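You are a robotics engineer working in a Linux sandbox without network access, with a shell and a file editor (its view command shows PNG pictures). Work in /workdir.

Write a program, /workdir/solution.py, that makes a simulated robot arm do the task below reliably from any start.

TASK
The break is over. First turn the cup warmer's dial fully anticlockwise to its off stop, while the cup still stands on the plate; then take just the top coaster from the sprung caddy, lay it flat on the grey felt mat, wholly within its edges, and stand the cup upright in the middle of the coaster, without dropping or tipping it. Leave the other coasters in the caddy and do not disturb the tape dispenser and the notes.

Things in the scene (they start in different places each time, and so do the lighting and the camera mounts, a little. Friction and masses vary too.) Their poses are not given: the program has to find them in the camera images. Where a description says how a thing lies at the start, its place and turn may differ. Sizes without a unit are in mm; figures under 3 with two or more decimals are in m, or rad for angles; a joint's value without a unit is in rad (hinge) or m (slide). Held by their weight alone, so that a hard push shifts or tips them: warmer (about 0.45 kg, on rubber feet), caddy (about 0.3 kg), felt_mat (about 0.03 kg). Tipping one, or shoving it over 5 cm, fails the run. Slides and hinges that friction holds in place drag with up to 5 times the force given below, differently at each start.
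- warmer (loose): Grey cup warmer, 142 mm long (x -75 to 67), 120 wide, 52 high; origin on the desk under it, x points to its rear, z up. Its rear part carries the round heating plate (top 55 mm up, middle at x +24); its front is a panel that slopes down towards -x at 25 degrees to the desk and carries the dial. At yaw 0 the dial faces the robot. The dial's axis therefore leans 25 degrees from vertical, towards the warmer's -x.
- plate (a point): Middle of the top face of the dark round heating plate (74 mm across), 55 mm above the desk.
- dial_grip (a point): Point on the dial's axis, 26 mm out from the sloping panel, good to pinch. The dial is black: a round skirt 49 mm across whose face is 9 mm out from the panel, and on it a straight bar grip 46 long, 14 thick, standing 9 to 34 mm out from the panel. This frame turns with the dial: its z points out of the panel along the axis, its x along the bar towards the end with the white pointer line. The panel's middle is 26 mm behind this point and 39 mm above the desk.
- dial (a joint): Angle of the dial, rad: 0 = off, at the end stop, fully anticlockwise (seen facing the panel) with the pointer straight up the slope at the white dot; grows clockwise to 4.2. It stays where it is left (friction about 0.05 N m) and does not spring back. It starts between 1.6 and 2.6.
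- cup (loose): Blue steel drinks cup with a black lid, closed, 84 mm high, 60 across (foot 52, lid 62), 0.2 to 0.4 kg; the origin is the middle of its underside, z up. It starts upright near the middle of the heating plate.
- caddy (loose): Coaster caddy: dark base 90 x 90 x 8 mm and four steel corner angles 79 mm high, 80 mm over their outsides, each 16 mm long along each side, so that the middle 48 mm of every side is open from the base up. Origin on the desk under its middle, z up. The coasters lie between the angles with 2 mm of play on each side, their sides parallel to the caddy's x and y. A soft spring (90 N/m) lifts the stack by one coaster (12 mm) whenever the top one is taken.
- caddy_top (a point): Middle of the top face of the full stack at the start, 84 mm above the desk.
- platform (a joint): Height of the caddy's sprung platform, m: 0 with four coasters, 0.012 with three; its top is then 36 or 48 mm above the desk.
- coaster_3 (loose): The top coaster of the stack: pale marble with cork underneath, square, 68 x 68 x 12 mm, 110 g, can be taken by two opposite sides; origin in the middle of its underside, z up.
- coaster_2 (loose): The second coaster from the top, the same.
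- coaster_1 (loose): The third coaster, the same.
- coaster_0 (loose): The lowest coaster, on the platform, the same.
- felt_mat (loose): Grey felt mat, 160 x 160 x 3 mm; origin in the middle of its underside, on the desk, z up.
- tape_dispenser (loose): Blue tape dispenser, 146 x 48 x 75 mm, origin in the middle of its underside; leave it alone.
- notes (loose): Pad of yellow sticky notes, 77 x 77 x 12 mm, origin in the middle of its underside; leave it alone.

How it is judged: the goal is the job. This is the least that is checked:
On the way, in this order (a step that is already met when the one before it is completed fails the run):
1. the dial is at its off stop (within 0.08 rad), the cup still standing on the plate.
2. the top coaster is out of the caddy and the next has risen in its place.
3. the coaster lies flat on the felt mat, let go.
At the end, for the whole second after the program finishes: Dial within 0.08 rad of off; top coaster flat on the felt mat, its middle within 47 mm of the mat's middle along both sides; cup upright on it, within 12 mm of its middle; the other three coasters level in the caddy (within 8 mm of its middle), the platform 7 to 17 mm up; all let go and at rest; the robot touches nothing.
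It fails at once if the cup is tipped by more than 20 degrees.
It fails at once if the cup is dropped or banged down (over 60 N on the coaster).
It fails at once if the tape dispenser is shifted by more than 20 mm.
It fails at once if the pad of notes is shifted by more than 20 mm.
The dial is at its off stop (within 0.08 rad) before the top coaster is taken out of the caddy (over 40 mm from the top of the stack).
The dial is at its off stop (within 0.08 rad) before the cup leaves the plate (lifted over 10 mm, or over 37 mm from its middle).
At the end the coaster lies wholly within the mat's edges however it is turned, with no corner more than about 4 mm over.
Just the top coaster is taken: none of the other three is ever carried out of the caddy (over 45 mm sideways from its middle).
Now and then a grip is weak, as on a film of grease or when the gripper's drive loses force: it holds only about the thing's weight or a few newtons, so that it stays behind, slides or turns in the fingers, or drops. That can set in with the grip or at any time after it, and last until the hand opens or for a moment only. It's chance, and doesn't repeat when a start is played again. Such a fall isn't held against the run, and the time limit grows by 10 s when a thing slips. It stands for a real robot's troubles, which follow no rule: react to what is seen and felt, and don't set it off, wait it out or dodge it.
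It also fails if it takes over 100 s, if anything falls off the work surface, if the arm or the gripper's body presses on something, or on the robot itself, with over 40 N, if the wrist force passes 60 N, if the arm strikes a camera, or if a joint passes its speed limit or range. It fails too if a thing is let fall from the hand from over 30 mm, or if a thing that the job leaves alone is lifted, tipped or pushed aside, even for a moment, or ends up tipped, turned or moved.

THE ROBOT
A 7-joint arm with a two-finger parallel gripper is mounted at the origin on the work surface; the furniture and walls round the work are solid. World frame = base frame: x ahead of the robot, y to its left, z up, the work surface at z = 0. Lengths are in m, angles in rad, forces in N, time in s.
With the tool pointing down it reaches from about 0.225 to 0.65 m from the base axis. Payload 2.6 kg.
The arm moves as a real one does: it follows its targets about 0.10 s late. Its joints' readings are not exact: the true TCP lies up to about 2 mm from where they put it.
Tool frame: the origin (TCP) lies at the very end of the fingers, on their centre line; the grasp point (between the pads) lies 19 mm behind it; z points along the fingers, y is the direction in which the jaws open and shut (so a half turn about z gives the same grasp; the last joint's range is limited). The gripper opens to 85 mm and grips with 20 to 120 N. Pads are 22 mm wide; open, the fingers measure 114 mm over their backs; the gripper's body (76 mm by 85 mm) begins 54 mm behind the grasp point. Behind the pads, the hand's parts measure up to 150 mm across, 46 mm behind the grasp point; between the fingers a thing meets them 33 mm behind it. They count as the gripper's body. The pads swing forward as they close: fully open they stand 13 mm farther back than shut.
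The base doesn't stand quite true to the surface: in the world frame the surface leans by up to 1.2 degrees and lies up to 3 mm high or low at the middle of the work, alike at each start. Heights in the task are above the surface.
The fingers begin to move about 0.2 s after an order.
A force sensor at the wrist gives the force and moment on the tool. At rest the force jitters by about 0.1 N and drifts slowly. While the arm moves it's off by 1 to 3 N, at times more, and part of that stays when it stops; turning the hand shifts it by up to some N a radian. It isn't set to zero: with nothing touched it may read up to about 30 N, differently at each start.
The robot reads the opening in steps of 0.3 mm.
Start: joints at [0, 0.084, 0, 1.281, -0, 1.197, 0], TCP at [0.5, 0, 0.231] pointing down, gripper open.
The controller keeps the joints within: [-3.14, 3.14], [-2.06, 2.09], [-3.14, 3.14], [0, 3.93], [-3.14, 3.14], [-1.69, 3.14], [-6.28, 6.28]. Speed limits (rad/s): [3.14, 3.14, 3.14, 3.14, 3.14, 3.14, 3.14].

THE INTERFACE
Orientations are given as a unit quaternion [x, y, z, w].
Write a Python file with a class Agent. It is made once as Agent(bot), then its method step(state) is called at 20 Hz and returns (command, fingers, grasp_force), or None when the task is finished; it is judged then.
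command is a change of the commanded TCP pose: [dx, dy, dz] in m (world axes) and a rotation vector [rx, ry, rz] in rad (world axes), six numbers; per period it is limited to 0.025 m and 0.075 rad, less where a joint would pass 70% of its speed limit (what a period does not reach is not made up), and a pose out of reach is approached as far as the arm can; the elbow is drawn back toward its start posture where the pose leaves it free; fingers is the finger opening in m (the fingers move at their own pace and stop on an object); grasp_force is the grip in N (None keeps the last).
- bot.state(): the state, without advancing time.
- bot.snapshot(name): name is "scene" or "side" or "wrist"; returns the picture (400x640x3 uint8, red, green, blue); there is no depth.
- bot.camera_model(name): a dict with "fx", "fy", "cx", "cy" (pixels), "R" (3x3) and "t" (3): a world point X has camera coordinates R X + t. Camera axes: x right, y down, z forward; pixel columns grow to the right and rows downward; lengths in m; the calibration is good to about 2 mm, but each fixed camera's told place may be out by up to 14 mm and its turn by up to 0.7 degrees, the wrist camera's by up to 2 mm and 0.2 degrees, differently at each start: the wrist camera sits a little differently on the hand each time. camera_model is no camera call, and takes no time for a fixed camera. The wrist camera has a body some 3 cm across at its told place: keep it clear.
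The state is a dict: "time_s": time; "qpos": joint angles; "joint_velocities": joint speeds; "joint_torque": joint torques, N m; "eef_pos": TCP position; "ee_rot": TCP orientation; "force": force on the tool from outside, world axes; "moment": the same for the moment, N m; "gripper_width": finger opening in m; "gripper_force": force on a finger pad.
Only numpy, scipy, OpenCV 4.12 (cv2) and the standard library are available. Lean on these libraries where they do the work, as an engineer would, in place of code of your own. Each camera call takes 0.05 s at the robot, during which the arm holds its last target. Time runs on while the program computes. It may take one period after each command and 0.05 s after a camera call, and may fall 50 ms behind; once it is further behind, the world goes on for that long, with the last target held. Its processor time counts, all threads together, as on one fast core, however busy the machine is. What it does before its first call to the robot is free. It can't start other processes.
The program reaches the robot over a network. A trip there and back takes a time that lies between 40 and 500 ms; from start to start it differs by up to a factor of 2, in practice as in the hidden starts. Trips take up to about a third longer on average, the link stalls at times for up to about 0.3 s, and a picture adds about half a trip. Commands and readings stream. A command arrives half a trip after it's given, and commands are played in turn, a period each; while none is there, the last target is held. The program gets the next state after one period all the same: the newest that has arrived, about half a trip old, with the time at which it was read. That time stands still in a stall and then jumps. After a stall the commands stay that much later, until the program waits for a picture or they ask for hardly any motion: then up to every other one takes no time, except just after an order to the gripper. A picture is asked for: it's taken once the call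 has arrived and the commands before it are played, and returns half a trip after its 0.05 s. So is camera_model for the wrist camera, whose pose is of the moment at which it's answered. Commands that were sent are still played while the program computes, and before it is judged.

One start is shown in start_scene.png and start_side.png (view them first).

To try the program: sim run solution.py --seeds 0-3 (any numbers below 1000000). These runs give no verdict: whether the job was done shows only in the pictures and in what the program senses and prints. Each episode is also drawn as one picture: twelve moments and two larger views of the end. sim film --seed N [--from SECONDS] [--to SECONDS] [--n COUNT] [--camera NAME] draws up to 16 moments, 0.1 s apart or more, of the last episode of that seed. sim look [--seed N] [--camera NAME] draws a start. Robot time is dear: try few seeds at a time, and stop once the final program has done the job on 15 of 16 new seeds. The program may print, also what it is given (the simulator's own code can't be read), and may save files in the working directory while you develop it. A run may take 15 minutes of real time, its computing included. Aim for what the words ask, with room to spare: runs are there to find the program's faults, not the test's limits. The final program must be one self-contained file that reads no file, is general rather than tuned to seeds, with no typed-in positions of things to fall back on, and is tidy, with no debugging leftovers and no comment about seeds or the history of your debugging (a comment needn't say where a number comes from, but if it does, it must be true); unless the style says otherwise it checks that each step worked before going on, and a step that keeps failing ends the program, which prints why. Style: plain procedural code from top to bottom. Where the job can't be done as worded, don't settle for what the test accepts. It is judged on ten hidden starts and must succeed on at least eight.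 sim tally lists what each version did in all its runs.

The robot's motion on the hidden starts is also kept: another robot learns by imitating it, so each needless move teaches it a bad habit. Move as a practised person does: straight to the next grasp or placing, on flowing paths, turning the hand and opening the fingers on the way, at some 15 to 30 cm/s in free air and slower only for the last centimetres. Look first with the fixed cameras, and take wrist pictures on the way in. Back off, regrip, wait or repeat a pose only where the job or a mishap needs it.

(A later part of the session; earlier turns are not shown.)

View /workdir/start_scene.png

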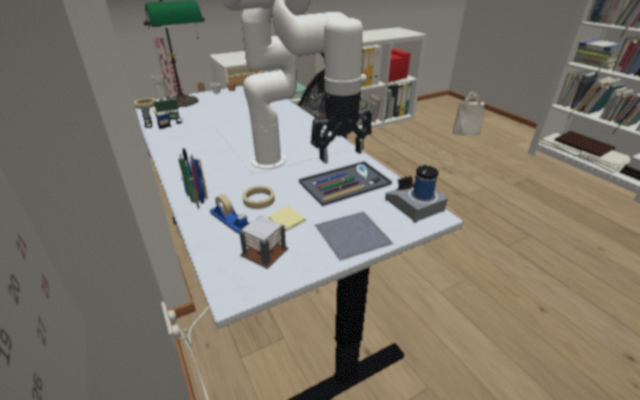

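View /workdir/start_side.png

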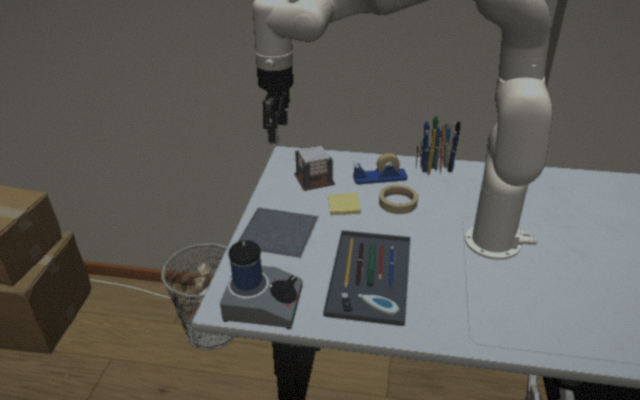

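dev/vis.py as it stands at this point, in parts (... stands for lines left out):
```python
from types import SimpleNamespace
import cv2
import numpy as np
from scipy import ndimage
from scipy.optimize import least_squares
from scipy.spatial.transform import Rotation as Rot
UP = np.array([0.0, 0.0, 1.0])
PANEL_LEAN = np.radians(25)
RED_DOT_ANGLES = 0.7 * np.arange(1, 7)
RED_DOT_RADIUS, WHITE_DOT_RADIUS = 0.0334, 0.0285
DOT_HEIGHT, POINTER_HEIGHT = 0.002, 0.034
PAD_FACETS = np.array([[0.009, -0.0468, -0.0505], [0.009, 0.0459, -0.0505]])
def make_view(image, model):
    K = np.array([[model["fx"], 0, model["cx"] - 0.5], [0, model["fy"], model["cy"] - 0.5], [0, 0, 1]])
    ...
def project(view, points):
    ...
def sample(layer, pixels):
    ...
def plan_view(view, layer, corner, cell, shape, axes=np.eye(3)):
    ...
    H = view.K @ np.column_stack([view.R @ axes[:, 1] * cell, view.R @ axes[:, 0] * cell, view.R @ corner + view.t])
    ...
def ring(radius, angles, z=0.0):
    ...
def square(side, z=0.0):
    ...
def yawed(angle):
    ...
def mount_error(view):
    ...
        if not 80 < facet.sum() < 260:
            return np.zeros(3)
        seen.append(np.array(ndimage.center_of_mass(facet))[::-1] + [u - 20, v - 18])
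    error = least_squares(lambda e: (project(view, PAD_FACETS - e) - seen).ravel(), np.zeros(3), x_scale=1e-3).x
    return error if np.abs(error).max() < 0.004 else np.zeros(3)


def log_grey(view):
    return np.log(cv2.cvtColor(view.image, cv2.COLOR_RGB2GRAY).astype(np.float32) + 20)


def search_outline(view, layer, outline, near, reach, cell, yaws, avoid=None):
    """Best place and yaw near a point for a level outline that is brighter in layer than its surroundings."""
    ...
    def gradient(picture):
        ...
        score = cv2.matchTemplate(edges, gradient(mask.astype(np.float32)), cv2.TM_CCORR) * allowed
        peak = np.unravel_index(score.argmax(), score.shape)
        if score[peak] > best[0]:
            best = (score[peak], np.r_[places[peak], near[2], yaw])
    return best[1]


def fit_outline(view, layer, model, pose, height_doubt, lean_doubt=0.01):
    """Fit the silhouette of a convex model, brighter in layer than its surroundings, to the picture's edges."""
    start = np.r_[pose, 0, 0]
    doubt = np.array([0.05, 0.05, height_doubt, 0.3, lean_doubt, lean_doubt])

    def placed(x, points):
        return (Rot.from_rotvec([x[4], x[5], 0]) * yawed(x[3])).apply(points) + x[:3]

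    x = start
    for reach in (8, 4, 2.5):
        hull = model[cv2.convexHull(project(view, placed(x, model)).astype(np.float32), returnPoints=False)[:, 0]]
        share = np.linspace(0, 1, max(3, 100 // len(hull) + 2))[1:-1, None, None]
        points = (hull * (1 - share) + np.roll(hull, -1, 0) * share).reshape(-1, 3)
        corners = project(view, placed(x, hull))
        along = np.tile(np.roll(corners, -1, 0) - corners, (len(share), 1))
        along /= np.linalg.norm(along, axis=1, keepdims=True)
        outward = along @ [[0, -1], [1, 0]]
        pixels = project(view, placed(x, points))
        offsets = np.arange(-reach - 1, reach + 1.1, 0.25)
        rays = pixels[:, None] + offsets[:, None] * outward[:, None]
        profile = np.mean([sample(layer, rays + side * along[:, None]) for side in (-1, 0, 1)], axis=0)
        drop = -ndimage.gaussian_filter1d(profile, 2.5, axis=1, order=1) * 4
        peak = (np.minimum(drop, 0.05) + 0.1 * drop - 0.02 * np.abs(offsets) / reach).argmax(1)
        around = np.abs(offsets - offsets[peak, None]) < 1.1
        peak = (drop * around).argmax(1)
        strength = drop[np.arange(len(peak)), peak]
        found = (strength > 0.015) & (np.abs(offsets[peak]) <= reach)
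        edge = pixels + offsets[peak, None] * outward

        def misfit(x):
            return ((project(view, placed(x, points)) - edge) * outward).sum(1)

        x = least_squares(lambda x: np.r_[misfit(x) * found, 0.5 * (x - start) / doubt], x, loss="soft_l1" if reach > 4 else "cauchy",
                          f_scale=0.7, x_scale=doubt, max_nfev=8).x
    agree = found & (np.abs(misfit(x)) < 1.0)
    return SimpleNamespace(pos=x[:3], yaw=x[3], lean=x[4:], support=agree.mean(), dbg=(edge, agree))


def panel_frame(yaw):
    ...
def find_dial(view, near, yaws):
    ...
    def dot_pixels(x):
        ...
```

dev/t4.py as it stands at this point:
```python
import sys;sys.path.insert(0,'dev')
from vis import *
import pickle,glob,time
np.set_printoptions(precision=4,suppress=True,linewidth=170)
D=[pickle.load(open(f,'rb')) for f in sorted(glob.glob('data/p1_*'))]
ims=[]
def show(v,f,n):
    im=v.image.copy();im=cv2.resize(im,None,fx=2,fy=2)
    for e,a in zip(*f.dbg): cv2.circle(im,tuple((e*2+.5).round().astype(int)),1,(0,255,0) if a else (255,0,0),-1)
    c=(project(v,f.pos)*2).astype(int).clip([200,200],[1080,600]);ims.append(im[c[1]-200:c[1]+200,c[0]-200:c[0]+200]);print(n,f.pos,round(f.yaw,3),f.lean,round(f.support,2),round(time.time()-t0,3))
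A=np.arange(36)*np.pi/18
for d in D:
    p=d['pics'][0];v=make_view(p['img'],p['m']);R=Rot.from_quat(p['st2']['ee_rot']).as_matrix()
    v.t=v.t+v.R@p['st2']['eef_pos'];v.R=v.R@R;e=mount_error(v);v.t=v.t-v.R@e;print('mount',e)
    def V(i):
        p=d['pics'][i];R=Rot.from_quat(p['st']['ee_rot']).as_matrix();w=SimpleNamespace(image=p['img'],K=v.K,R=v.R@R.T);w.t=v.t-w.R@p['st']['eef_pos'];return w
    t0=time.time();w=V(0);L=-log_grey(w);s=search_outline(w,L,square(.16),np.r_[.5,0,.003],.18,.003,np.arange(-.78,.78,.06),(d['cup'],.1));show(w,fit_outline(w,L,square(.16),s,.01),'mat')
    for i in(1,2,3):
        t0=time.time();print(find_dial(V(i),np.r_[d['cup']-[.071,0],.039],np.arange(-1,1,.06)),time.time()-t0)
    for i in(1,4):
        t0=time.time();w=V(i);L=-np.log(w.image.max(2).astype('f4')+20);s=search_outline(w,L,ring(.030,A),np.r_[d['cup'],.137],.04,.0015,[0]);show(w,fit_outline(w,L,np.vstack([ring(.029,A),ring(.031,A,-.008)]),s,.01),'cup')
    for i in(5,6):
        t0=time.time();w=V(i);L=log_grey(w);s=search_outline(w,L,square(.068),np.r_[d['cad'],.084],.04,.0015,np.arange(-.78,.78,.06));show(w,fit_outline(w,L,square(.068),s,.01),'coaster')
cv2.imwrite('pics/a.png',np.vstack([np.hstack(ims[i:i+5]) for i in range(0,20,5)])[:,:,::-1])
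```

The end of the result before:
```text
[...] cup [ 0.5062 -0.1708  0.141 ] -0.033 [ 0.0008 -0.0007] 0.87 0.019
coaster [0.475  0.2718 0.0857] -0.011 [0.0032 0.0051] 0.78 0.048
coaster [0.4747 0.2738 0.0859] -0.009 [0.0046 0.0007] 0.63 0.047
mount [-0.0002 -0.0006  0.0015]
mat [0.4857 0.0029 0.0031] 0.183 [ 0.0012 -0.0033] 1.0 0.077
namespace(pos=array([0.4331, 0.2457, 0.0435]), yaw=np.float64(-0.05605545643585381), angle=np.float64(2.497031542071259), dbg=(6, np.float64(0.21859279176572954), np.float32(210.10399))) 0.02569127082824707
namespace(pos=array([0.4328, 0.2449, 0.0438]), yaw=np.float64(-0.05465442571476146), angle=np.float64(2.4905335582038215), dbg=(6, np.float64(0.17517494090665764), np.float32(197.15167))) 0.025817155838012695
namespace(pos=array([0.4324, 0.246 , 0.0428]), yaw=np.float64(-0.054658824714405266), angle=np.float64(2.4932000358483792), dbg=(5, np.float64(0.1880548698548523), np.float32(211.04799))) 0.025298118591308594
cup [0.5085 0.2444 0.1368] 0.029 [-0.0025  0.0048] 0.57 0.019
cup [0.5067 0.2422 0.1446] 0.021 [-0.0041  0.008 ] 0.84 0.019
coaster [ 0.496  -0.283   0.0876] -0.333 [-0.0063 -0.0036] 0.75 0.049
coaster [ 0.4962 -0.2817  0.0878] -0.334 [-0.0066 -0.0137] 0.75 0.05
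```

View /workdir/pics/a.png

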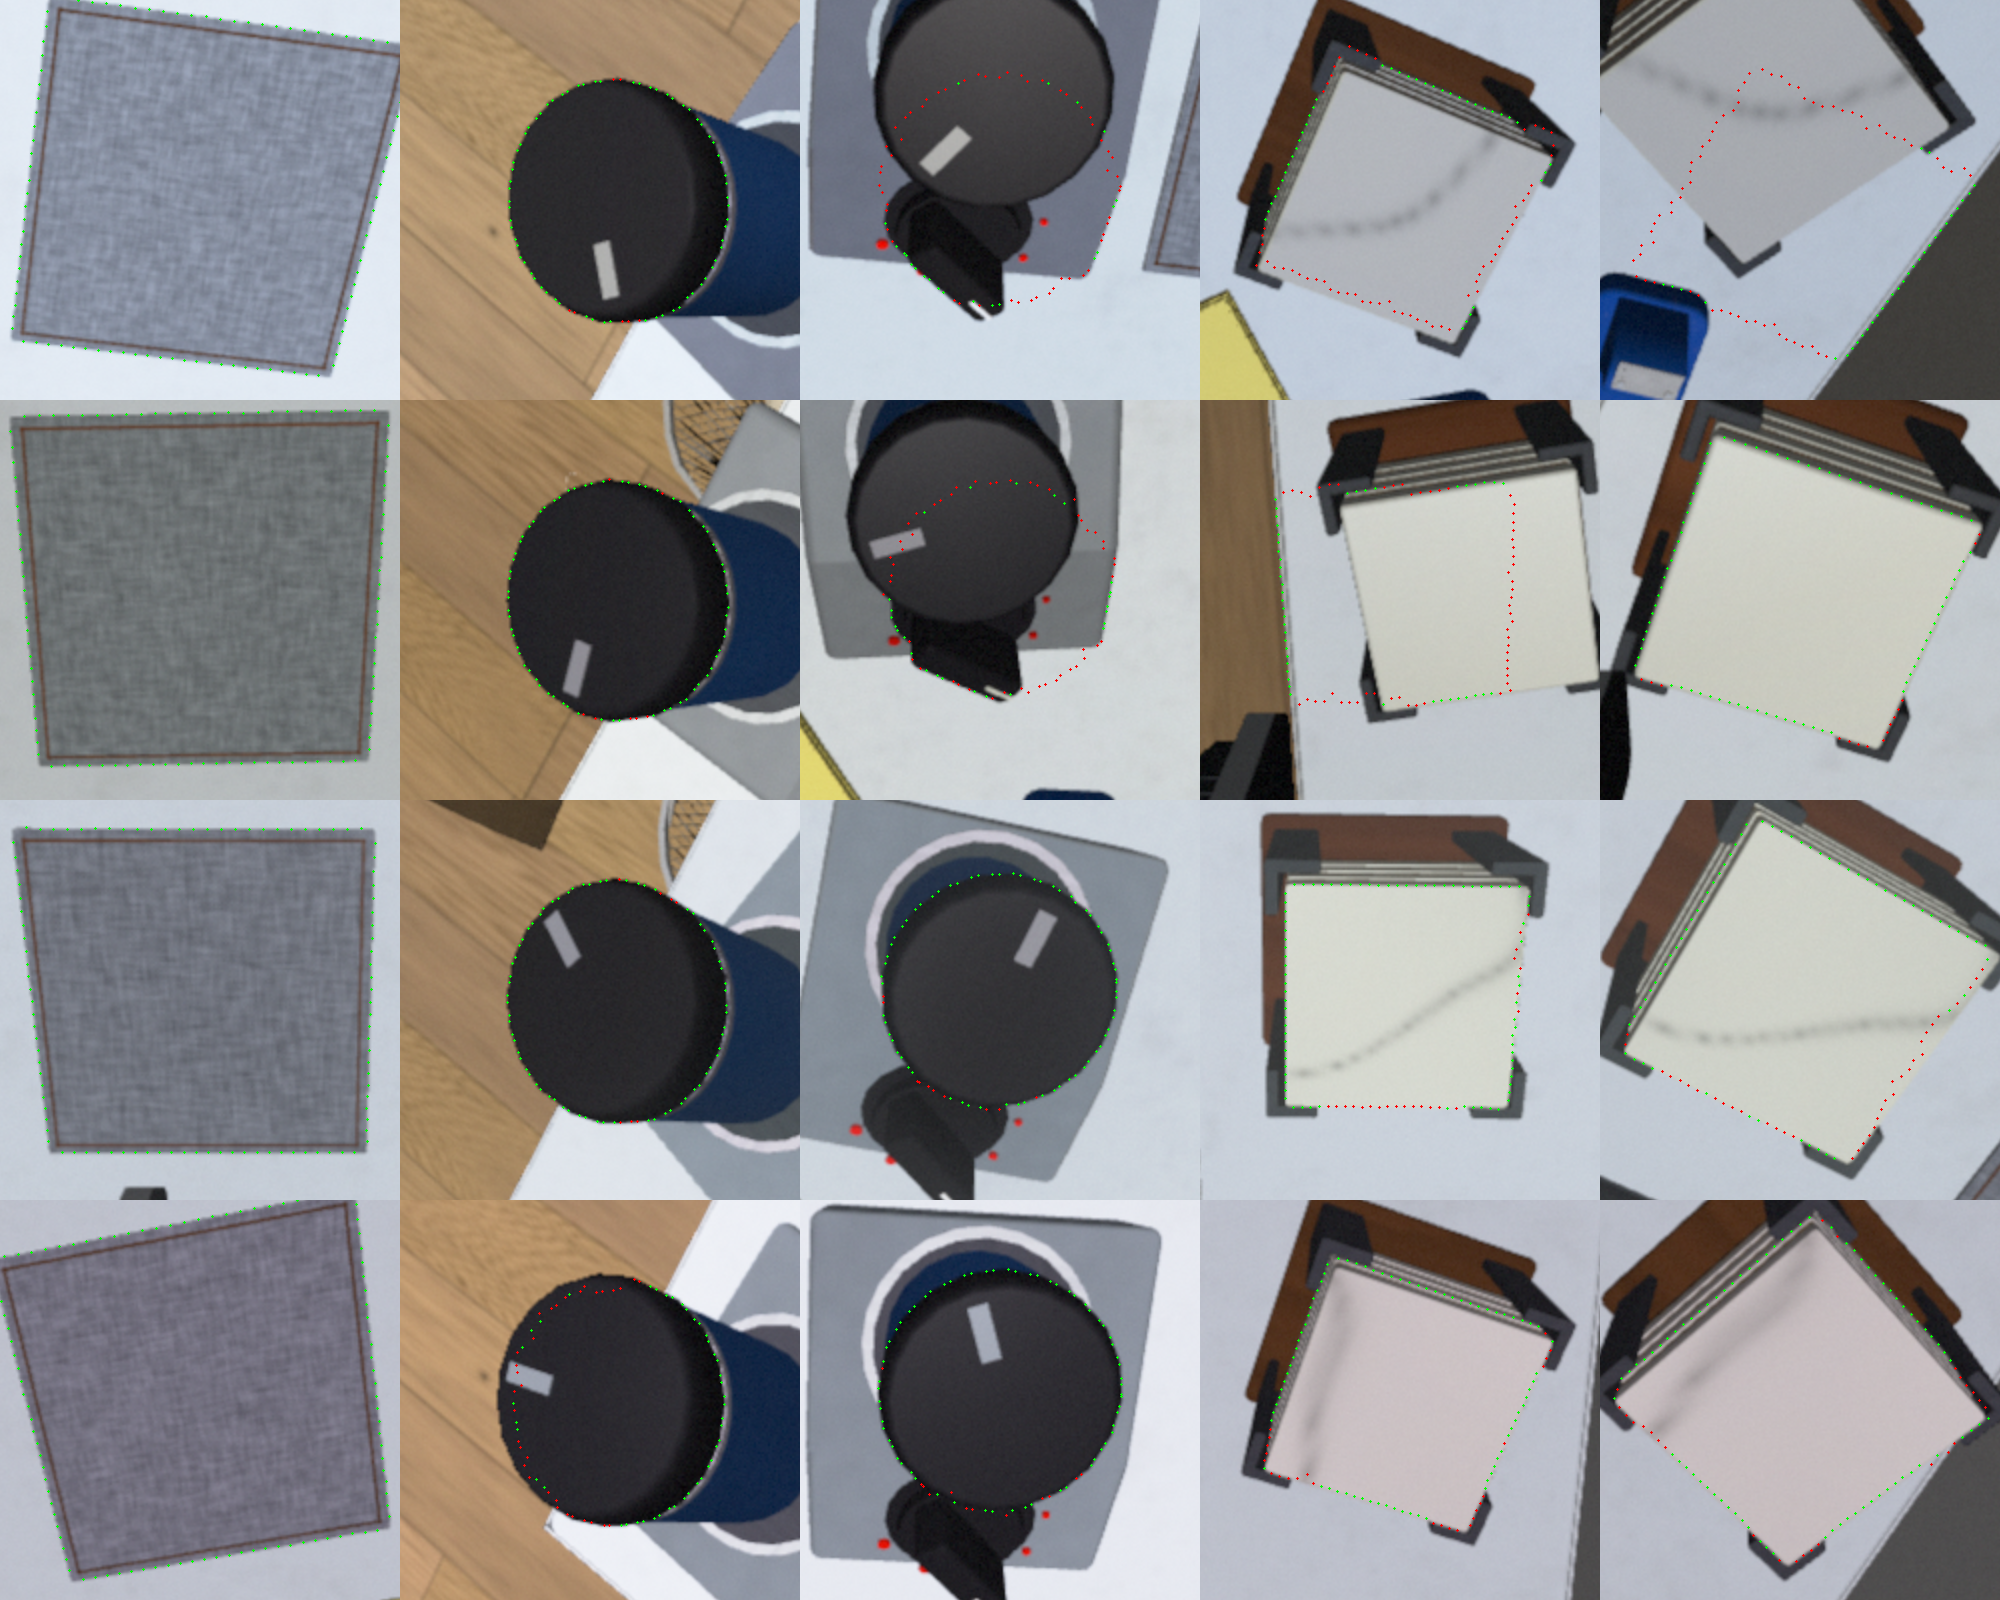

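```bash
cd /workdir; python3 - <<'E'
s=open('dev/vis.py').read()
a=s.index('def log_grey');b=s.index('def fit_outline')
s=s[:a]+'''def ramp(value, zero, one):
    return np.clip((value - zero) / (one - zero), 0, 1)


def balanced(view):
    """Red, green and blue, scaled so that the darkest parts are 0 and the white desk is 1."""
    pixels = view.image[::4, ::4].reshape(-1, 3)
    order = np.argsort(pixels.sum(1))
    black = pixels[order[:len(order) // 50]].mean(0) * 0.8
    white = np.median(pixels[order[-len(order) // 8:]], axis=0)
    return cv2.split((view.image - black.astype(np.float32)) / (white - black).astype(np.float32))


def search_outline(view, likeness, outline, near, reach, cell, yaws):
    """Place and yaw near a point at which a level outline is filled with likeness and not surrounded by it."""
    half = int(np.linalg.norm(outline[:, :2], axis=1).max() / cell) + 5
    span = int(reach / cell)
    size = 2 * (span + half) + 1
    plan = plan_view(view, likeness, near - (span + half) * cell * np.array([1, 1, 0]), cell, (size, size))
    best = (-np.inf, None)
    for yaw in yaws:
        inside = np.zeros((2 * half + 1,) * 2, np.float32)
        corners = (yawed(yaw).apply(outline)[:, 1::-1] / cell + half) * 16
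        cv2.fillConvexPoly(inside, corners.round().astype(np.int32), 1, cv2.LINE_8, 4)
        band = cv2.dilate(inside, cv2.getStructuringElement(cv2.MORPH_ELLIPSE, (7, 7))) - inside
        score = cv2.matchTemplate(plan, 3 * inside / inside.sum() - band / band.sum(), cv2.TM_CCORR)
        peak = np.unravel_index(score.argmax(), score.shape)
        if score[peak] > best[0]:
            best = (score[peak], np.r_[near[:2] + cell * (np.array(peak) - span), near[2], yaw])
    return best[1]


'''+s[b:]
s=s.replace("np.minimum(drop, 0.05) + 0.1 * drop - 0.02 * np.abs(offsets) / reach","np.minimum(drop, 0.03) + 0.1 * drop - 0.015 * np.abs(offsets) / reach").replace("strength > 0.015","strength > 0.008")
s+='''

QUARTER_TURN = np.arange(-np.pi / 4, np.pi / 4, 0.06)
ROUND = np.arange(36) * np.pi / 18
LID = np.vstack([ring(0.029, ROUND), ring(0.031, ROUND, -0.010)])
COASTER_TOP = square(0.068)


def find_mat(view, near, reach):
    red, green, blue = balanced(view)
    grey = (red + green + blue) / 3
    smooth = cv2.blur(grey, (5, 5))
    weave = cv2.blur(np.minimum(np.abs(cv2.blur(grey, (2, 2)) - smooth), 0.03), (5, 5))
    felt = ramp(smooth, 0.25, 0.35) * ramp(smooth, 0.92, 0.85) * ramp(np.abs(cv2.blur(red - blue, (5, 5))), 0.15, 0.1) * ramp(weave,0.003,0.006)
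    pose = search_outline(view, felt, square(0.16), near, reach, 0.003, QUARTER_TURN)
    return fit_outline(view, -grey, square(0.16), pose, 0.005)


def find_lid(view, near, reach, height_doubt=0.004):
    red, green, blue = balanced(view)
    black = ramp(np.maximum(red, blue), 0.42, 0.3) * ramp(blue - red, 0.1, 0.05)
    pose = search_outline(view, black, ring(0.031, ROUND), near - 0.005 * UP, reach, 0.0015, [0])
    pose[2] = near[2]
    return fit_outline(view, -np.minimum(np.maximum(red, blue), 0.6), LID, pose, height_doubt)


def find_coaster(view, near, reach, height_doubt=0.004):
    grey = np.mean(balanced(view), axis=0)
    grey = cv2.morphologyEx(grey, cv2.MORPH_OPEN, cv2.getStructuringElement(cv2.MORPH_ELLIPSE, (7, 7)))
    pose = search_outline(view, ramp(grey, 0.45, 0.7), COASTER_TOP, near, reach, 0.001, QUARTER_TURN)
    return fit_outline(view, grey, COASTER_TOP, pose, height_doubt)
'''
open('dev/vis.py','w').write(s)
s=open('dev/t4.py').read()
a=s.index('    t0=time.time();w=V(0)');b=s.index('cv2.imwrite')
s=s[:a]+'''    t0=time.time();w=V(0);show(w,find_mat(w,np.r_[.5,0,.003],.18),'mat')
    for i in(1,4):
        t0=time.time();w=V(i);show(w,find_lid(w,np.r_[d['cup'],.141],.04),'cup')
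    for i in(5,6):
        t0=time.time();w=V(i);show(w,find_coaster(w,np.r_[d['cad'],.086],.035),'coaster')
'''+s[b:]
open('dev/t4.py','w').write(s)
E
python3 dev/t4.py
```

View /workdir/pics/a.png

```text
mount [-0.0015 -0.0005 -0.0009]
mat [ 0.497  -0.0412  0.0029] -0.127 [ 0.0017 -0.0065] 1.0 0.042
cup [0.5422 0.1313 0.1432] -0.01 [ 0.006  -0.0211] 0.92 0.022
cup [0.5431 0.1303 0.1449] -0.032 [-0.0007 -0.004 ] 0.82 0.02
coaster [ 0.4729 -0.2568  0.0808] -0.399 [ 0.0076 -0.0029] 0.67 0.056
coaster [ 0.473  -0.2572  0.0805] -0.397 [ 0.0011 -0.0011] 0.66 0.062
mount [-0.0003 -0.0001  0.0008]
mat [0.5108 0.0132 0.0043] 0.016 [ 0.004 -0.005] 1.0 0.033
cup [ 0.5445 -0.2053  0.1398] 0.019 [ 0.0044 -0.0134] 0.92 0.022
cup [ 0.5459 -0.2064  0.1421] 0.04 [-0.0078  0.1648] 0.76 0.022
coaster [0.4948 0.2756 0.0828] 0.164 [ 0.0015 -0.0029] 0.8 0.054
coaster [0.495  0.2759 0.0847] 0.164 [ 0.0014 -0.0102] 0.85 0.053
mount [-0.0005  0.     -0.0016]
mat [0.4694 0.0698 0.0037] -0.002 [ 0.005  -0.0069] 1.0 0.033
cup [ 0.5059 -0.1697  0.1398] 0.039 [ 0.0036 -0.0157] 0.89 0.022
cup [ 0.5058 -0.1707  0.1419] -0.006 [ 0.0051 -0.0633] 0.89 0.022
coaster [0.475  0.2718 0.0854] -0.01 [0.0022 0.0044] 0.76 0.052
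coaster [0.4749 0.2719 0.0864] -0.01 [ 0.0022 -0.0066] 0.68 0.052
mount [-0.0002 -0.0006  0.0015]
mat [0.4858 0.0029 0.0036] 0.183 [ 0.0012 -0.0029] 1.0 0.031
cup [0.5058 0.2433 0.144 ] 0.032 [ 0.0096 -0.0225] 0.89 0.023
cup [0.5066 0.2422 0.1448] -0.068 [ 0.0053 -0.0041] 0.75 0.022
coaster [ 0.4908 -0.2848  0.0785] -0.334 [-0.0039  0.0033] 0.95 0.052
coaster [ 0.4949 -0.2843  0.0857] -0.346 [0.0751 0.0036] 0.75 0.052
```

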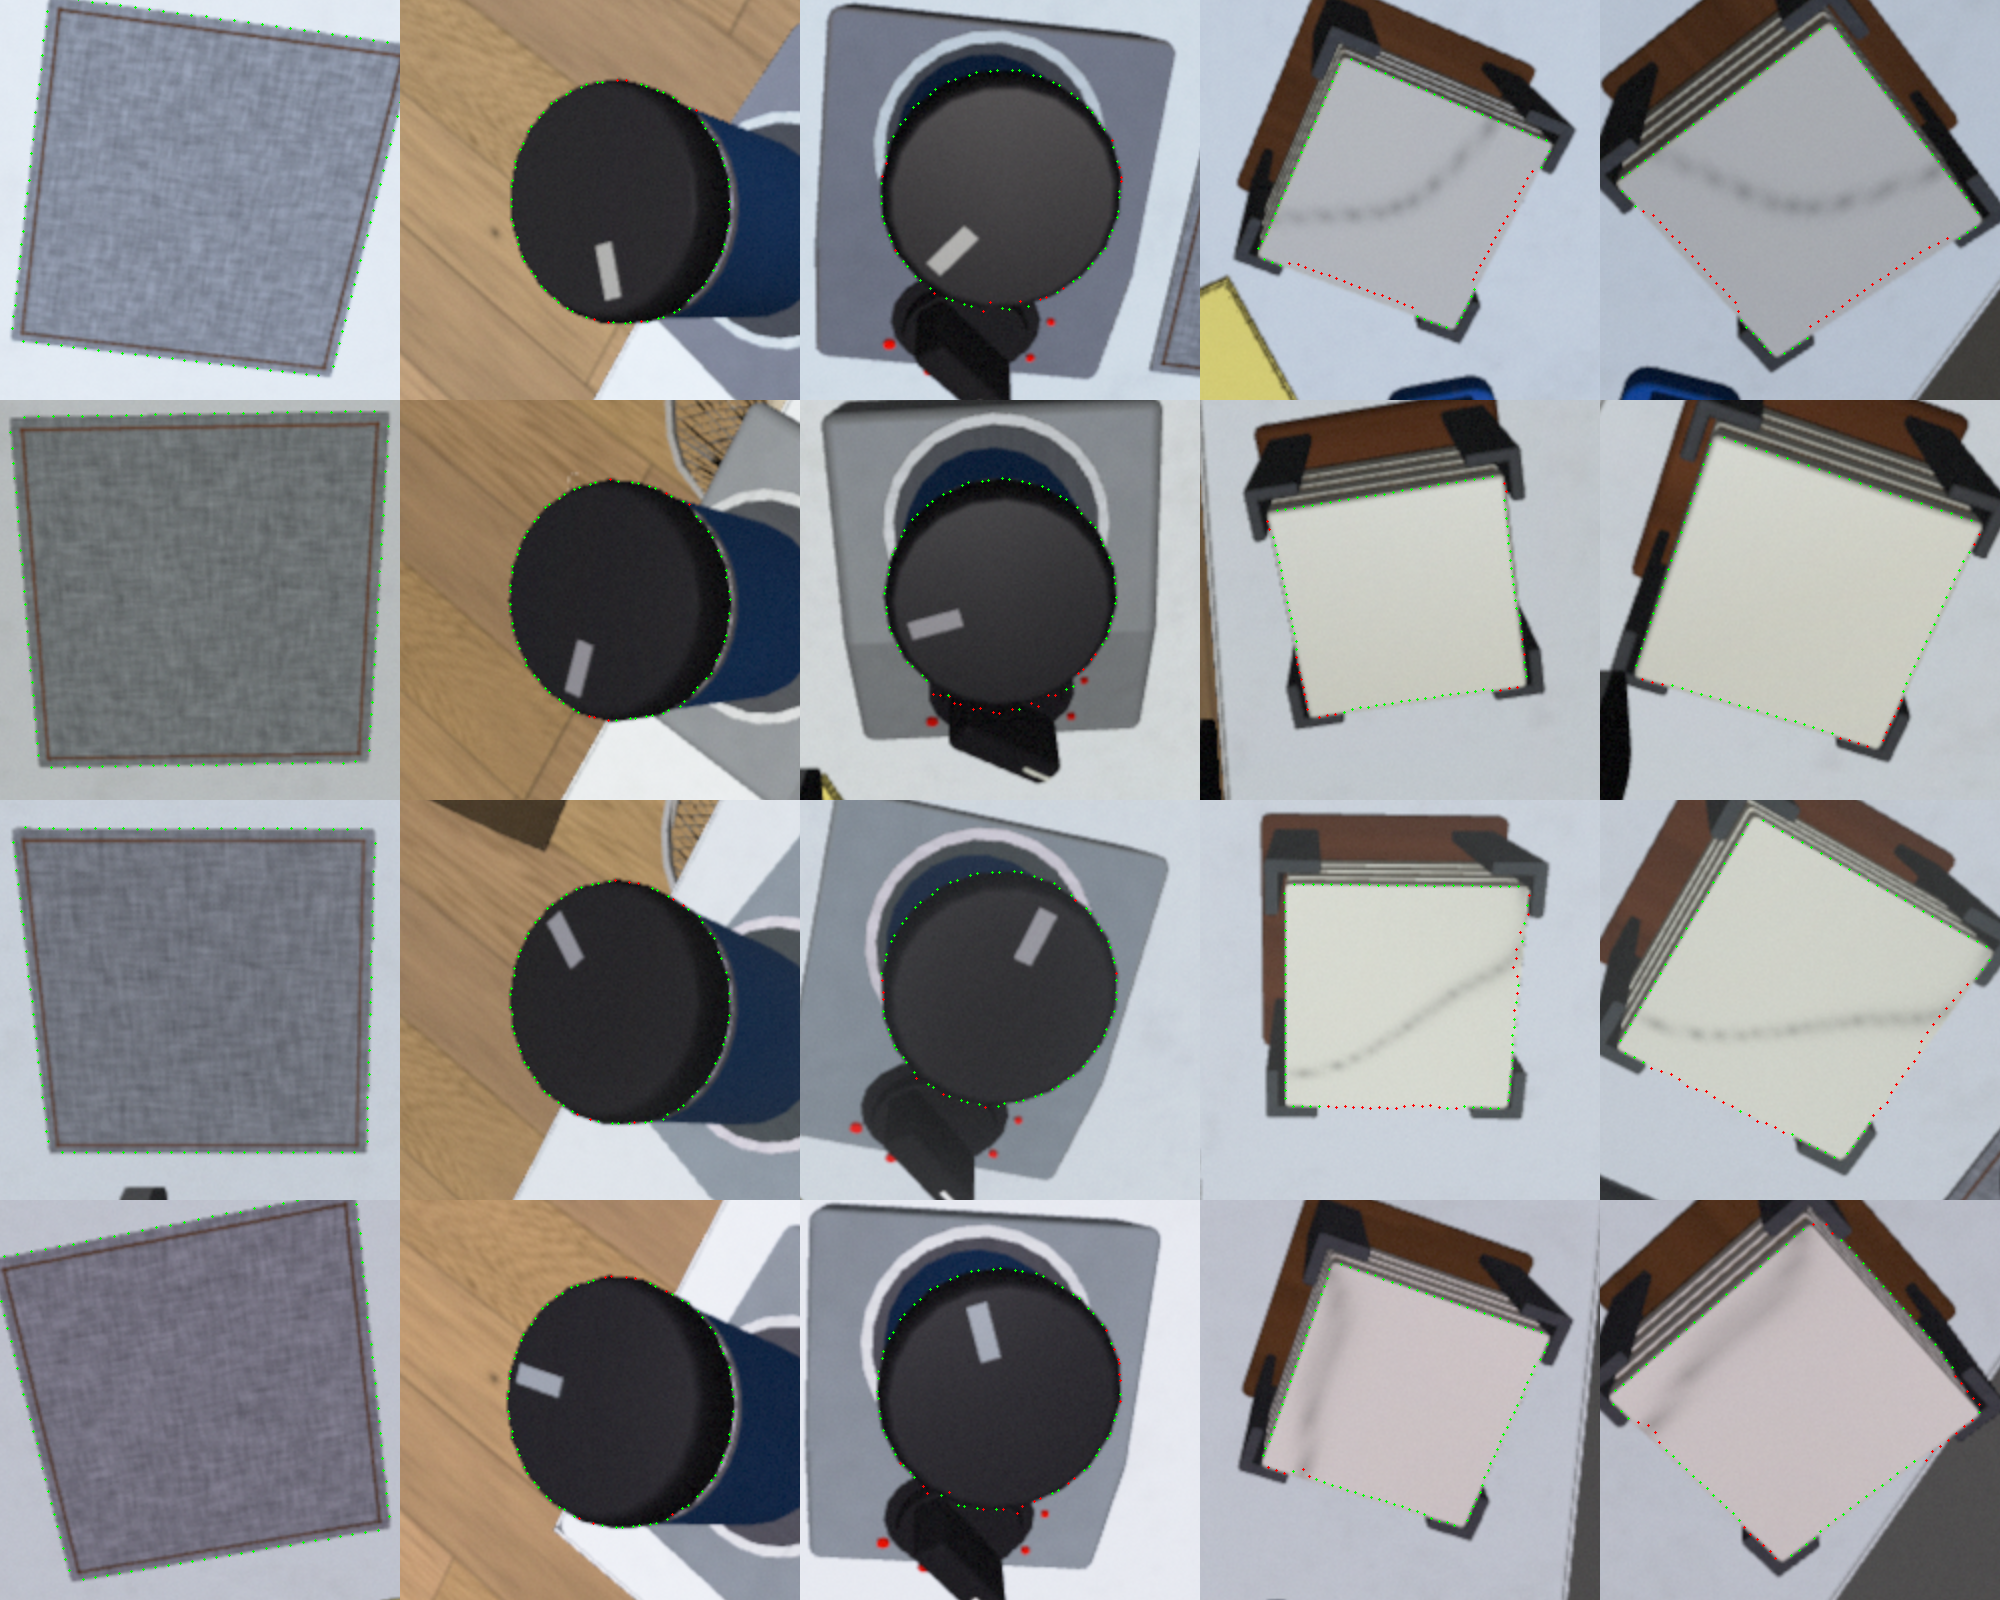

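```bash
cd /workdir; cat > dev/t5.py <<'E'
import pickle,glob,numpy as np
np.set_printoptions(precision=2,suppress=True,linewidth=170)
D=[pickle.load(open(f,'rb')) for f in sorted(glob.glob('data/p1_*'))]
L=D[1]['log']
for st,q,Q in L[:42]+L[-90:]: print(round(st['time_s'],3),q*1000,st['eef_pos']*1000,st['force'],st['moment'],round(st['gripper_width']*1000,1))
E
python3 dev/t5.py
```

```text
0.0 [499.79  -0.65 231.07] [500.    0.  231.3] [ 2.02 -0.    0.2 ] [-0.   -0.03 -0.  ] 85.5
0.833 [499.21  -2.57 230.41] [499.99   0.   231.29] [2.07 0.05 0.16] [-0.   -0.02 -0.  ] 85.5
0.892 [498.26  -5.65 229.34] [500.   -0.  231.3] [ 1.96 -0.01  0.16] [-0.01 -0.03  0.01] 85.5
0.95 [496.99  -9.81 227.9 ] [500.   -0.  231.3] [ 2.02 -0.05  0.25] [ 0.   -0.03  0.  ] 85.5
1.0 [495.4  -14.97 226.11] [499.99  -0.1  231.27] [2.08 0.17 0.21] [ 0.01 -0.03  0.01] 85.5
1.042 [493.54 -21.04 224.01] [499.89  -0.42 231.1 ] [ 2.13  0.67 -0.11] [ 0.02 -0.03  0.  ] 85.5
1.092 [491.43 -27.93 221.62] [499.62  -1.56 230.71] [ 2.65  0.44 -0.11] [ 0.02 -0.03  0.01] 85.5
1.15 [489.09 -35.56 218.98] [498.84  -4.33 229.74] [ 2.12  0.88 -0.03] [ 0.02 -0.04  0.01] 82.9
1.2 [486.55 -43.84 216.11] [497.74  -8.   228.45] [ 2.27  0.47 -0.02] [ 0.02 -0.03  0.  ] 76.6
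1.242 [483.84 -52.68 213.05] [496.55 -11.74 227.13] [2.42 0.68 1.05] [ 0.01 -0.03  0.  ] 70.9
1.292 [480.98 -62.   209.82] [495.01 -16.86 225.36] [2.31 0.52 0.27] [ 0.01 -0.02  0.01] 64.0
1.35 [478.   -71.71 206.46] [492.85 -24.09 222.88] [2.   0.   1.45] [ 0.01 -0.02  0.01] 55.4
1.4 [474.93 -81.72 202.99] [490.66 -31.31 220.39] [2.38 0.04 0.04] [-0.   -0.    0.01] 47.9
1.442 [471.8  -91.94 199.45] [488.62 -37.94 218.11] [3.33 0.51 0.83] [-0.01 -0.    0.01] 41.6
1.492 [ 468.62 -102.3   195.86] [486.01 -46.46 215.17] [ 2.6   0.59 -0.9 ] [-0.01  0.    0.  ] 40.2
1.542 [ 465.43 -112.7   192.26] [483.24 -55.53 212.07] [ 2.   -1.59 -0.64] [-0.02  0.03  0.01] 39.9
1.592 [ 462.26 -123.05  188.67] [480.32 -65.03 208.81] [ 1.64 -1.19  1.58] [-0.02  0.04  0.  ] 39.9
1.642 [ 459.12 -133.28  185.13] [477.29 -74.88 205.42] [1.49 0.02 0.63] [-0.02  0.05  0.01] 39.9
1.692 [ 456.05 -143.29  181.66] [474.18 -85.   201.93] [3.77 0.81 1.48] [-0.02  0.06  0.01] 39.9
1.75 [ 453.07 -153.    178.3 ] [470.47 -97.02 197.78] [ 2.8  -0.78  1.06] [-0.02  0.07  0.  ] 39.9
1.8 [ 450.22 -162.32  175.07] [ 467.26 -107.42  194.17] [ 2.38 -0.52  0.13] [-0.03  0.08  0.01] 39.9
1.833 [ 447.51 -171.16  172.01] [ 465.12 -114.35  191.78] [ 2.   -1.8   0.66] [-0.02  0.09  0.01] 39.9
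1.892 [ 444.97 -179.43  169.14] [ 461.39 -126.41  187.59] [ 2.78 -0.87 -1.79] [-0.02  0.11  0.02] 39.9
1.942 [ 442.63 -187.06  166.5 ] [ 458.24 -136.56  184.07] [ 3.02 -2.02 -0.03] [-0.03  0.11  0.01] 39.9
2.0 [ 440.51 -193.96  164.11] [ 454.66 -148.09  180.05] [1.58 0.35 0.94] [-0.02  0.13  0.01] 39.9
2.05 [ 438.65 -200.02  162.01] [ 451.71 -157.6   176.75] [0.66 0.09 0.17] [-0.03  0.13  0.01] 39.9
2.092 [ 437.07 -205.18  160.22] [ 449.34 -165.2   174.09] [ 1.66 -0.45  0.62] [-0.02  0.14  0.01] 39.9
2.142 [ 435.79 -209.35  158.78] [ 446.64 -173.84  171.07] [ 1.05 -0.56  0.5 ] [-0.03  0.16  0.  ] 39.9
2.183 [ 434.85 -212.43  157.71] [ 444.53 -180.6   168.7 ] [ 1.71 -0.4  -0.38] [-0.02  0.16  0.01] 39.9
2.242 [ 434.26 -214.34  157.05] [ 441.82 -189.28  165.67] [ 2.4  -0.45  0.6 ] [-0.02  0.17  0.01] 39.9
2.292 [ 434.06 -215.    156.82] [ 439.74 -195.9   163.35] [ 2.81 -0.38  0.26] [-0.02  0.18  0.01] 39.9
2.342 [ 434.06 -215.    156.82] [ 437.92 -201.67  161.32] [ 2.25 -0.03 -0.37] [-0.01  0.19  0.01] 39.9
2.392 [ 434.06 -215.    156.82] [ 436.39 -206.49  159.59] [ 0.97 -0.41  1.24] [-0.02  0.19  0.01] 39.9
2.442 [ 434.06 -215.    156.82] [ 435.2  -210.3   158.27] [ 1.64 -1.1   0.52] [-0.02  0.19  0.01] 39.9
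2.5 [ 434.06 -215.    156.82] [ 434.23 -213.31  157.18] [ 1.65 -0.99 -0.15] [-0.01  0.19  0.01] 39.9
2.533 [ 434.12 -215.    156.69] [ 433.98 -214.31  156.87] [ 1.66 -0.63  0.42] [-0.01  0.2   0.01] 39.9
2.983 [ 434.3 -215.   156.3] [ 434.05 -215.02  156.82] [ 1.99 -0.18  0.19] [0.   0.18 0.02] 39.9
3.033 [ 434.59 -215.    155.68] [ 434.05 -215.02  156.82] [ 2.   -0.11  0.18] [0.   0.18 0.02] 39.9
3.083 [ 434.98 -215.    154.84] [ 434.05 -215.02  156.82] [ 1.98 -0.06  0.1 ] [0.01 0.19 0.02] 39.9
3.133 [ 435.47 -215.    153.8 ] [ 434.06 -215.03  156.81] [ 1.9  -0.08  0.12] [0.01 0.19 0.02] 39.9
3.183 [ 436.04 -215.    152.58] [ 434.11 -215.05  156.74] [ 1.98 -0.07  0.17] [0.01 0.18 0.01] 39.9
3.233 [ 436.68 -215.    151.19] [ 434.25 -215.07  156.49] [ 1.98 -0.45  0.2 ] [0.01 0.18 0.02] 39.9
8.908 [ 526.69 -215.    196.39] [ 491.52 -214.77  157.78] [ 2.17 -0.8  -0.79] [ 0.    0.09 -0.  ] 82.1
8.975 [ 529.14 -215.    199.06] [ 501.02 -214.97  168.24] [ 4.11 -0.89  0.03] [-0.    0.05 -0.  ] 85.0
9.008 [ 530. -215.  200.] [ 505.72 -215.09  173.42] [ 3.2  -0.61 -0.17] [-0.    0.03  0.  ] 85.0
9.05 [ 530. -215.  200.] [ 511.33 -215.19  179.56] [ 2.98  1.03 -0.1 ] [0.   0.01 0.01] 85.0
9.117 [ 530. -215.  200.] [ 519.33 -215.21  188.23] [ 3.69 -0.33  0.03] [-0.   -0.02  0.01] 85.0
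9.167 [ 530. -215.  200.] [ 524.24 -215.15  193.46] [3.52 0.2  1.47] [ 0.   -0.04  0.01] 85.0
9.225 [ 530. -215.  200.] [ 528.48 -215.04  197.84] [3.02 0.22 0.45] [ 0.   -0.05  0.01] 85.0
9.267 [ 529.98 -214.61  199.98] [ 530.34 -214.95  199.66] [2.57 0.18 0.52] [ 0.   -0.06 -0.  ] 85.0
9.725 [ 529.92 -213.47  199.91] [ 530.   -215.02  199.97] [ 1.93 -0.07  0.08] [ 0.   -0.02 -0.  ] 85.0
9.775 [ 529.82 -211.6   199.79] [ 529.99 -215.03  199.98] [ 1.93 -0.07  0.14] [ 0.   -0.04  0.01] 85.0
9.825 [ 529.69 -209.02  199.63] [ 529.99 -215.02  199.99] [ 1.94 -0.05  0.01] [-0.   -0.02  0.  ] 85.0
9.867 [ 529.52 -205.76  199.43] [ 530.01 -214.95  199.99] [ 1.89 -0.05  0.1 ] [-0.01 -0.02 -0.  ] 85.0
9.925 [ 529.32 -201.85  199.19] [ 530.   -214.6   199.98] [ 2.16 -0.33  0.2 ] [-0.01 -0.02  0.  ] 85.0
9.958 [ 529.09 -197.31  198.91] [ 529.94 -214.17  199.94] [ 1.97 -0.57 -0.05] [-0.02 -0.03  0.  ] 85.0
10.017 [ 528.82 -192.16  198.59] [ 529.8  -212.76  199.8 ] [ 1.92  0.02 -0.26] [-0.01 -0.02  0.01] 85.0
10.075 [ 528.53 -186.44  198.23] [ 529.69 -210.72  199.68] [ 2.38 -0.01 -0.07] [-0.02 -0.02  0.  ] 85.0
10.125 [ 528.2  -180.17  197.85] [ 529.55 -208.13  199.54] [ 1.67 -0.14 -0.13] [-0.02 -0.02 -0.  ] 85.0
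10.167 [ 527.85 -173.37  197.43] [ 529.4  -205.36  199.36] [ 1.89 -0.24 -0.12] [-0.02 -0.02  0.  ] 85.0
10.217 [ 527.48 -166.08  196.97] [ 529.19 -201.38  199.1 ] [ 2.   -0.63  0.05] [-0.01 -0.02  0.01] 85.0
10.267 [ 527.08 -158.31  196.49] [ 528.96 -196.74  198.81] [ 2.54 -1.05  0.37] [-0.01 -0.03 -0.  ] 85.0
10.317 [ 526.65 -150.09  195.98] [ 528.7  -191.49  198.49] [ 1.71 -1.49  0.18] [-0.01 -0.02  0.  ] 85.0
10.367 [ 526.21 -141.44  195.45] [ 528.41 -185.67  198.14] [ 1.07  0.14 -0.27] [-0.01 -0.02  0.  ] 85.0
10.417 [ 525.74 -132.4   194.89] [ 528.1  -179.3   197.75] [ 1.35 -1.04 -0.7 ] [-0.02 -0.02  0.  ] 85.0
10.475 [ 525.26 -122.99  194.31] [ 527.69 -171.21  197.25] [ 1.62 -0.36 -0.46] [-0.01 -0.03  0.  ] 85.0
10.525 [ 524.75 -113.23  193.71] [ 527.32 -163.75  196.8 ] [ 1.46 -0.38  0.07] [-0.01 -0.03  0.01] 85.0
10.575 [ 524.23 -103.15  193.08] [ 526.92 -155.82  196.31] [ 1.99 -0.29 -0.42] [-0.01 -0.03 -0.  ] 85.0
10.608 [523.7  -92.78 192.44] [ 526.65 -150.28  195.98] [ 1.86 -1.27 -0.4 ] [-0.02 -0.03  0.  ] 85.0
10.658 [523.15 -82.14 191.78] [ 526.21 -141.63  195.44] [ 1.42 -0.35 -0.61] [-0.01 -0.03 -0.01] 85.0
10.725 [522.59 -71.25 191.11] [ 525.6  -129.48  194.71] [ 2.91 -0.19 -1.01] [-0.01 -0.02  0.01] 85.0
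10.767 [522.02 -60.14 190.42] [ 525.2  -121.56  194.22] [ 1.68 -0.24 -0.81] [-0.01 -0.02 -0.  ] 85.0
10.817 [521.44 -48.85 189.72] [ 524.7  -111.74  193.62] [1.69 0.53 0.52] [-0.01 -0.02 -0.  ] 85.0
10.867 [520.84 -37.38 189.01] [ 524.19 -101.6   192.99] [ 1.6  -0.25 -0.44] [-0.02 -0.02  0.  ] 85.0
10.925 [520.25 -25.78 188.3 ] [523.57 -89.42 192.24] [ 1.75 -0.35  0.45] [-0.   -0.03 -0.  ] 85.0
10.967 [519.64 -14.06 187.57] [523.11 -80.5  191.7 ] [ 2.   -0.4   0.14] [-0.01 -0.03 -0.01] 85.0
11.017 [519.03  -2.25 186.84] [522.56 -69.56 191.02] [ 2.   -0.45  0.42] [-0.01 -0.02 -0.  ] 85.0
11.075 [518.42   9.63 186.11] [521.89 -56.54 190.22] [ 1.55  0.48 -0.81] [-0.01 -0.02 -0.  ] 85.0
11.083 [517.81  21.54 185.37] [521.8  -54.66 190.11] [ 1.79  0.51 -1.  ] [-0.01 -0.03 -0.  ] 85.0
11.167 [517.19  33.46 184.63] [520.82 -35.6  188.92] [ 1.73 -0.   -0.68] [-0.01 -0.02  0.  ] 85.0
11.225 [516.58  45.37 183.89] [520.12 -22.01 188.1 ] [1.66 0.39 0.96] [-0.   -0.02  0.01] 85.0
11.275 [515.97  57.25 183.16] [519.52 -10.68 187.39] [ 1.75  1.91 -0.75] [ 0.07 -0.02  0.  ] 85.0
11.325 [515.36  69.06 182.43] [519.01  -1.28 186.82] [ 1.33 -0.27 -0.25] [-0.02 -0.03  0.  ] 85.0
11.358 [514.75  80.78 181.7 ] [518.72   4.98 186.45] [ 2.01 -0.48  0.8 ] [-0.03 -0.03 -0.01] 85.0
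11.417 [514.16  92.38 180.99] [518.13  17.4  185.69] [ 2.55 -0.52  0.27] [-0.02 -0.02  0.  ] 85.0
11.467 [513.56 103.85 180.28] [517.56  29.07 184.98] [ 1.01 -0.38 -0.09] [-0.01 -0.02 -0.  ] 85.0
11.525 [512.98 115.14 179.58] [516.81  43.05 184.08] [1.42 0.25 0.31] [-0.01 -0.02  0.  ] 85.0
11.567 [512.41 126.25 178.89] [516.28  53.04 183.46] [1.42 0.67 0.52] [-0.01 -0.02 -0.  ] 85.0
11.617 [511.85 137.14 178.22] [515.66  64.96 182.73] [ 2.48  0.09 -0.29] [ 0.   -0.03  0.  ] 85.0
11.65 [511.3  147.78 177.56] [515.23  72.83 182.17] [ 2.83 -1.14 -0.41] [-0.   -0.03 -0.  ] 85.0
11.717 [510.77 158.15 176.92] [514.42  88.42 181.23] [ 1.76  0.61 -0.08] [ 0.   -0.02  0.01] 85.0
11.758 [510.25 168.23 176.29] [513.92  98.04 180.66] [ 2.23 -0.07 -0.39] [-0.01 -0.02  0.  ] 85.0
11.817 [509.74 177.99 175.69] [513.24 111.32 179.85] [ 1.6  -0.22 -1.12] [ 0.   -0.02  0.  ] 85.0
11.867 [509.26 187.4  175.11] [512.63 122.49 179.16] [ 3.28  0.5  -0.71] [ 0.   -0.03  0.  ] 85.0
11.917 [508.79 196.44 174.55] [512.07 133.46 178.48] [2.93 0.   0.67] [-0.   -0.02 -0.  ] 85.0
11.958 [508.35 205.09 174.02] [511.61 142.43 177.93] [ 2.21  0.67 -0.99] [ 0.   -0.02 -0.  ] 85.0
12.017 [507.92 213.31 173.51] [510.97 154.68 177.17] [ 2.62 -0.39 -0.35] [ 0.   -0.03 -0.  ] 85.0
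12.075 [507.52 221.08 173.03] [510.35 166.53 176.43] [ 2.08 -0.59 -0.44] [-0.   -0.03 -0.  ] 85.0
12.125 [507.15 228.37 172.57] [509.83 176.35 175.82] [2.31 0.13 0.78] [ 0.   -0.02 -0.  ] 85.0
12.175 [506.8  235.17 172.15] [509.33 185.84 175.23] [ 1.81 -0.21  0.66] [-0.01 -0.03  0.  ] 85.0
12.217 [506.47 241.44 171.77] [508.93 193.45 174.76] [ 1.39 -0.53  0.92] [ 0.   -0.02  0.  ] 85.0
12.267 [506.18 247.16 171.41] [508.47 202.24 174.22] [1.58 0.32 0.53] [ 0.01 -0.02  0.  ] 85.0
12.317 [505.91 252.31 171.09] [508.02 210.62 173.69] [1.65 0.38 0.15] [ 0.01 -0.03  0.  ] 85.0
12.375 [505.68 256.85 170.81] [507.53 219.83 173.11] [1.67 0.69 0.14] [ 0.   -0.03 -0.  ] 85.0
12.425 [505.48 260.76 170.57] [507.15 227.2  172.65] [ 2.21  0.13 -0.45] [ 0.   -0.03 -0.  ] 85.0
12.475 [505.31 264.02 170.37] [506.79 234.07 172.21] [ 1.66 -0.47  0.13] [ 0.   -0.02 -0.  ] 85.0
12.517 [505.18 266.6  170.21] [506.5  239.44 171.88] [ 2.07 -0.58  0.32] [ 0.01 -0.03  0.  ] 85.0
12.575 [505.08 268.47 170.09] [506.12 246.31 171.45] [ 2.05  0.09 -0.22] [ 0.01 -0.02  0.  ] 85.0
12.617 [505.02 269.61 170.02] [505.88 250.74 171.18] [2.36 0.07 0.08] [ 0.01 -0.02  0.  ] 85.0
12.667 [505. 270. 170.] [505.62 255.49 170.88] [2.03 0.41 0.41] [ 0.   -0.03  0.  ] 85.0
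12.717 [505. 270. 170.] [505.4  259.63 170.61] [2.12 0.95 0.3 ] [ 0.01 -0.03 -0.  ] 85.0
12.775 [505. 270. 170.] [505.17 263.65 170.36] [ 2.16  0.02 -0.04] [ 0.01 -0.03  0.01] 85.0
12.817 [505. 270. 170.] [505.05 265.97 170.28] [ 1.73 -0.05 -0.09] [ 0.01 -0.03  0.01] 85.0
12.875 [505. 270. 170.] [504.92 268.36 170.1 ] [1.98 0.13 0.04] [ 0.01 -0.03 -0.01] 85.0
12.908 [505.   270.   169.42] [504.87 269.29 170.03] [ 2.37  0.39 -0.15] [ 0.01 -0.03  0.01] 85.0
13.392 [505.   270.   167.78] [504.96 270.08 170.  ] [ 1.96 -0.17 -0.17] [-0.   -0.02  0.01] 85.0
13.442 [505.   270.   165.28] [504.97 270.05 170.  ] [ 2.1  -0.15 -0.02] [-0.   -0.03  0.01] 85.0
13.5 [505.   270.   162.07] [504.99 270.02 170.  ] [ 2.04 -0.13 -0.07] [-0.01 -0.03  0.  ] 85.0
13.533 [505.   270.   158.34] [505.04 269.96 169.98] [ 1.89 -0.27 -0.13] [ 0.   -0.03  0.  ] 85.0
13.6 [505.   270.   154.26] [505.1  270.01 169.61] [ 1.92 -0.37 -0.44] [-0.   -0.03  0.  ] 85.0
13.642 [505. 270. 150.] [505.18 270.07 168.86] [ 2.31 -0.34  0.5 ] [ 0.01 -0.03 -0.  ] 85.0
13.692 [505.   270.   145.74] [505.24 270.11 167.12] [ 1.44 -0.36  0.53] [-0.01 -0.02 -0.  ] 85.0
13.742 [505.   270.   141.66] [505.29 270.14 164.54] [ 1.86 -0.7   0.91] [ 0.01 -0.03 -0.01] 85.0
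13.792 [505.   270.   137.93] [505.28 270.14 161.22] [ 1.63 -0.98  1.62] [ 0.   -0.03 -0.01] 85.0
13.842 [505.   270.   134.72] [505.24 270.12 157.36] [ 1.66 -0.64  0.04] [ 0.   -0.02 -0.  ] 85.0
13.875 [505.   270.   132.22] [505.2  270.11 154.59] [ 1.2  -1.33  0.46] [ 0.   -0.03 -0.  ] 85.0
13.925 [505.   270.   130.58] [505.12 270.07 150.24] [ 1.85  0.06 -0.34] [-0.   -0.03 -0.01] 85.0
13.992 [505. 270. 130.] [505.03 270.02 144.53] [1.05 0.   0.37] [ 0.   -0.03  0.01] 85.0
14.05 [505. 270. 130.] [504.95 269.98 139.87] [0.27 0.75 0.8 ] [ 0.   -0.03  0.  ] 85.0
14.092 [505. 270. 130.] [504.91 269.94 136.95] [0.8  0.07 0.07] [-0.01 -0.03  0.  ] 85.0
14.142 [505. 270. 130.] [504.83 269.89 133.86] [0.65 0.01 0.14] [ 0.   -0.03  0.  ] 85.0
14.183 [505. 270. 130.] [504.77 269.86 131.87] [ 1.81  0.07 -0.3 ] [ 0.01 -0.03  0.  ] 85.0
```

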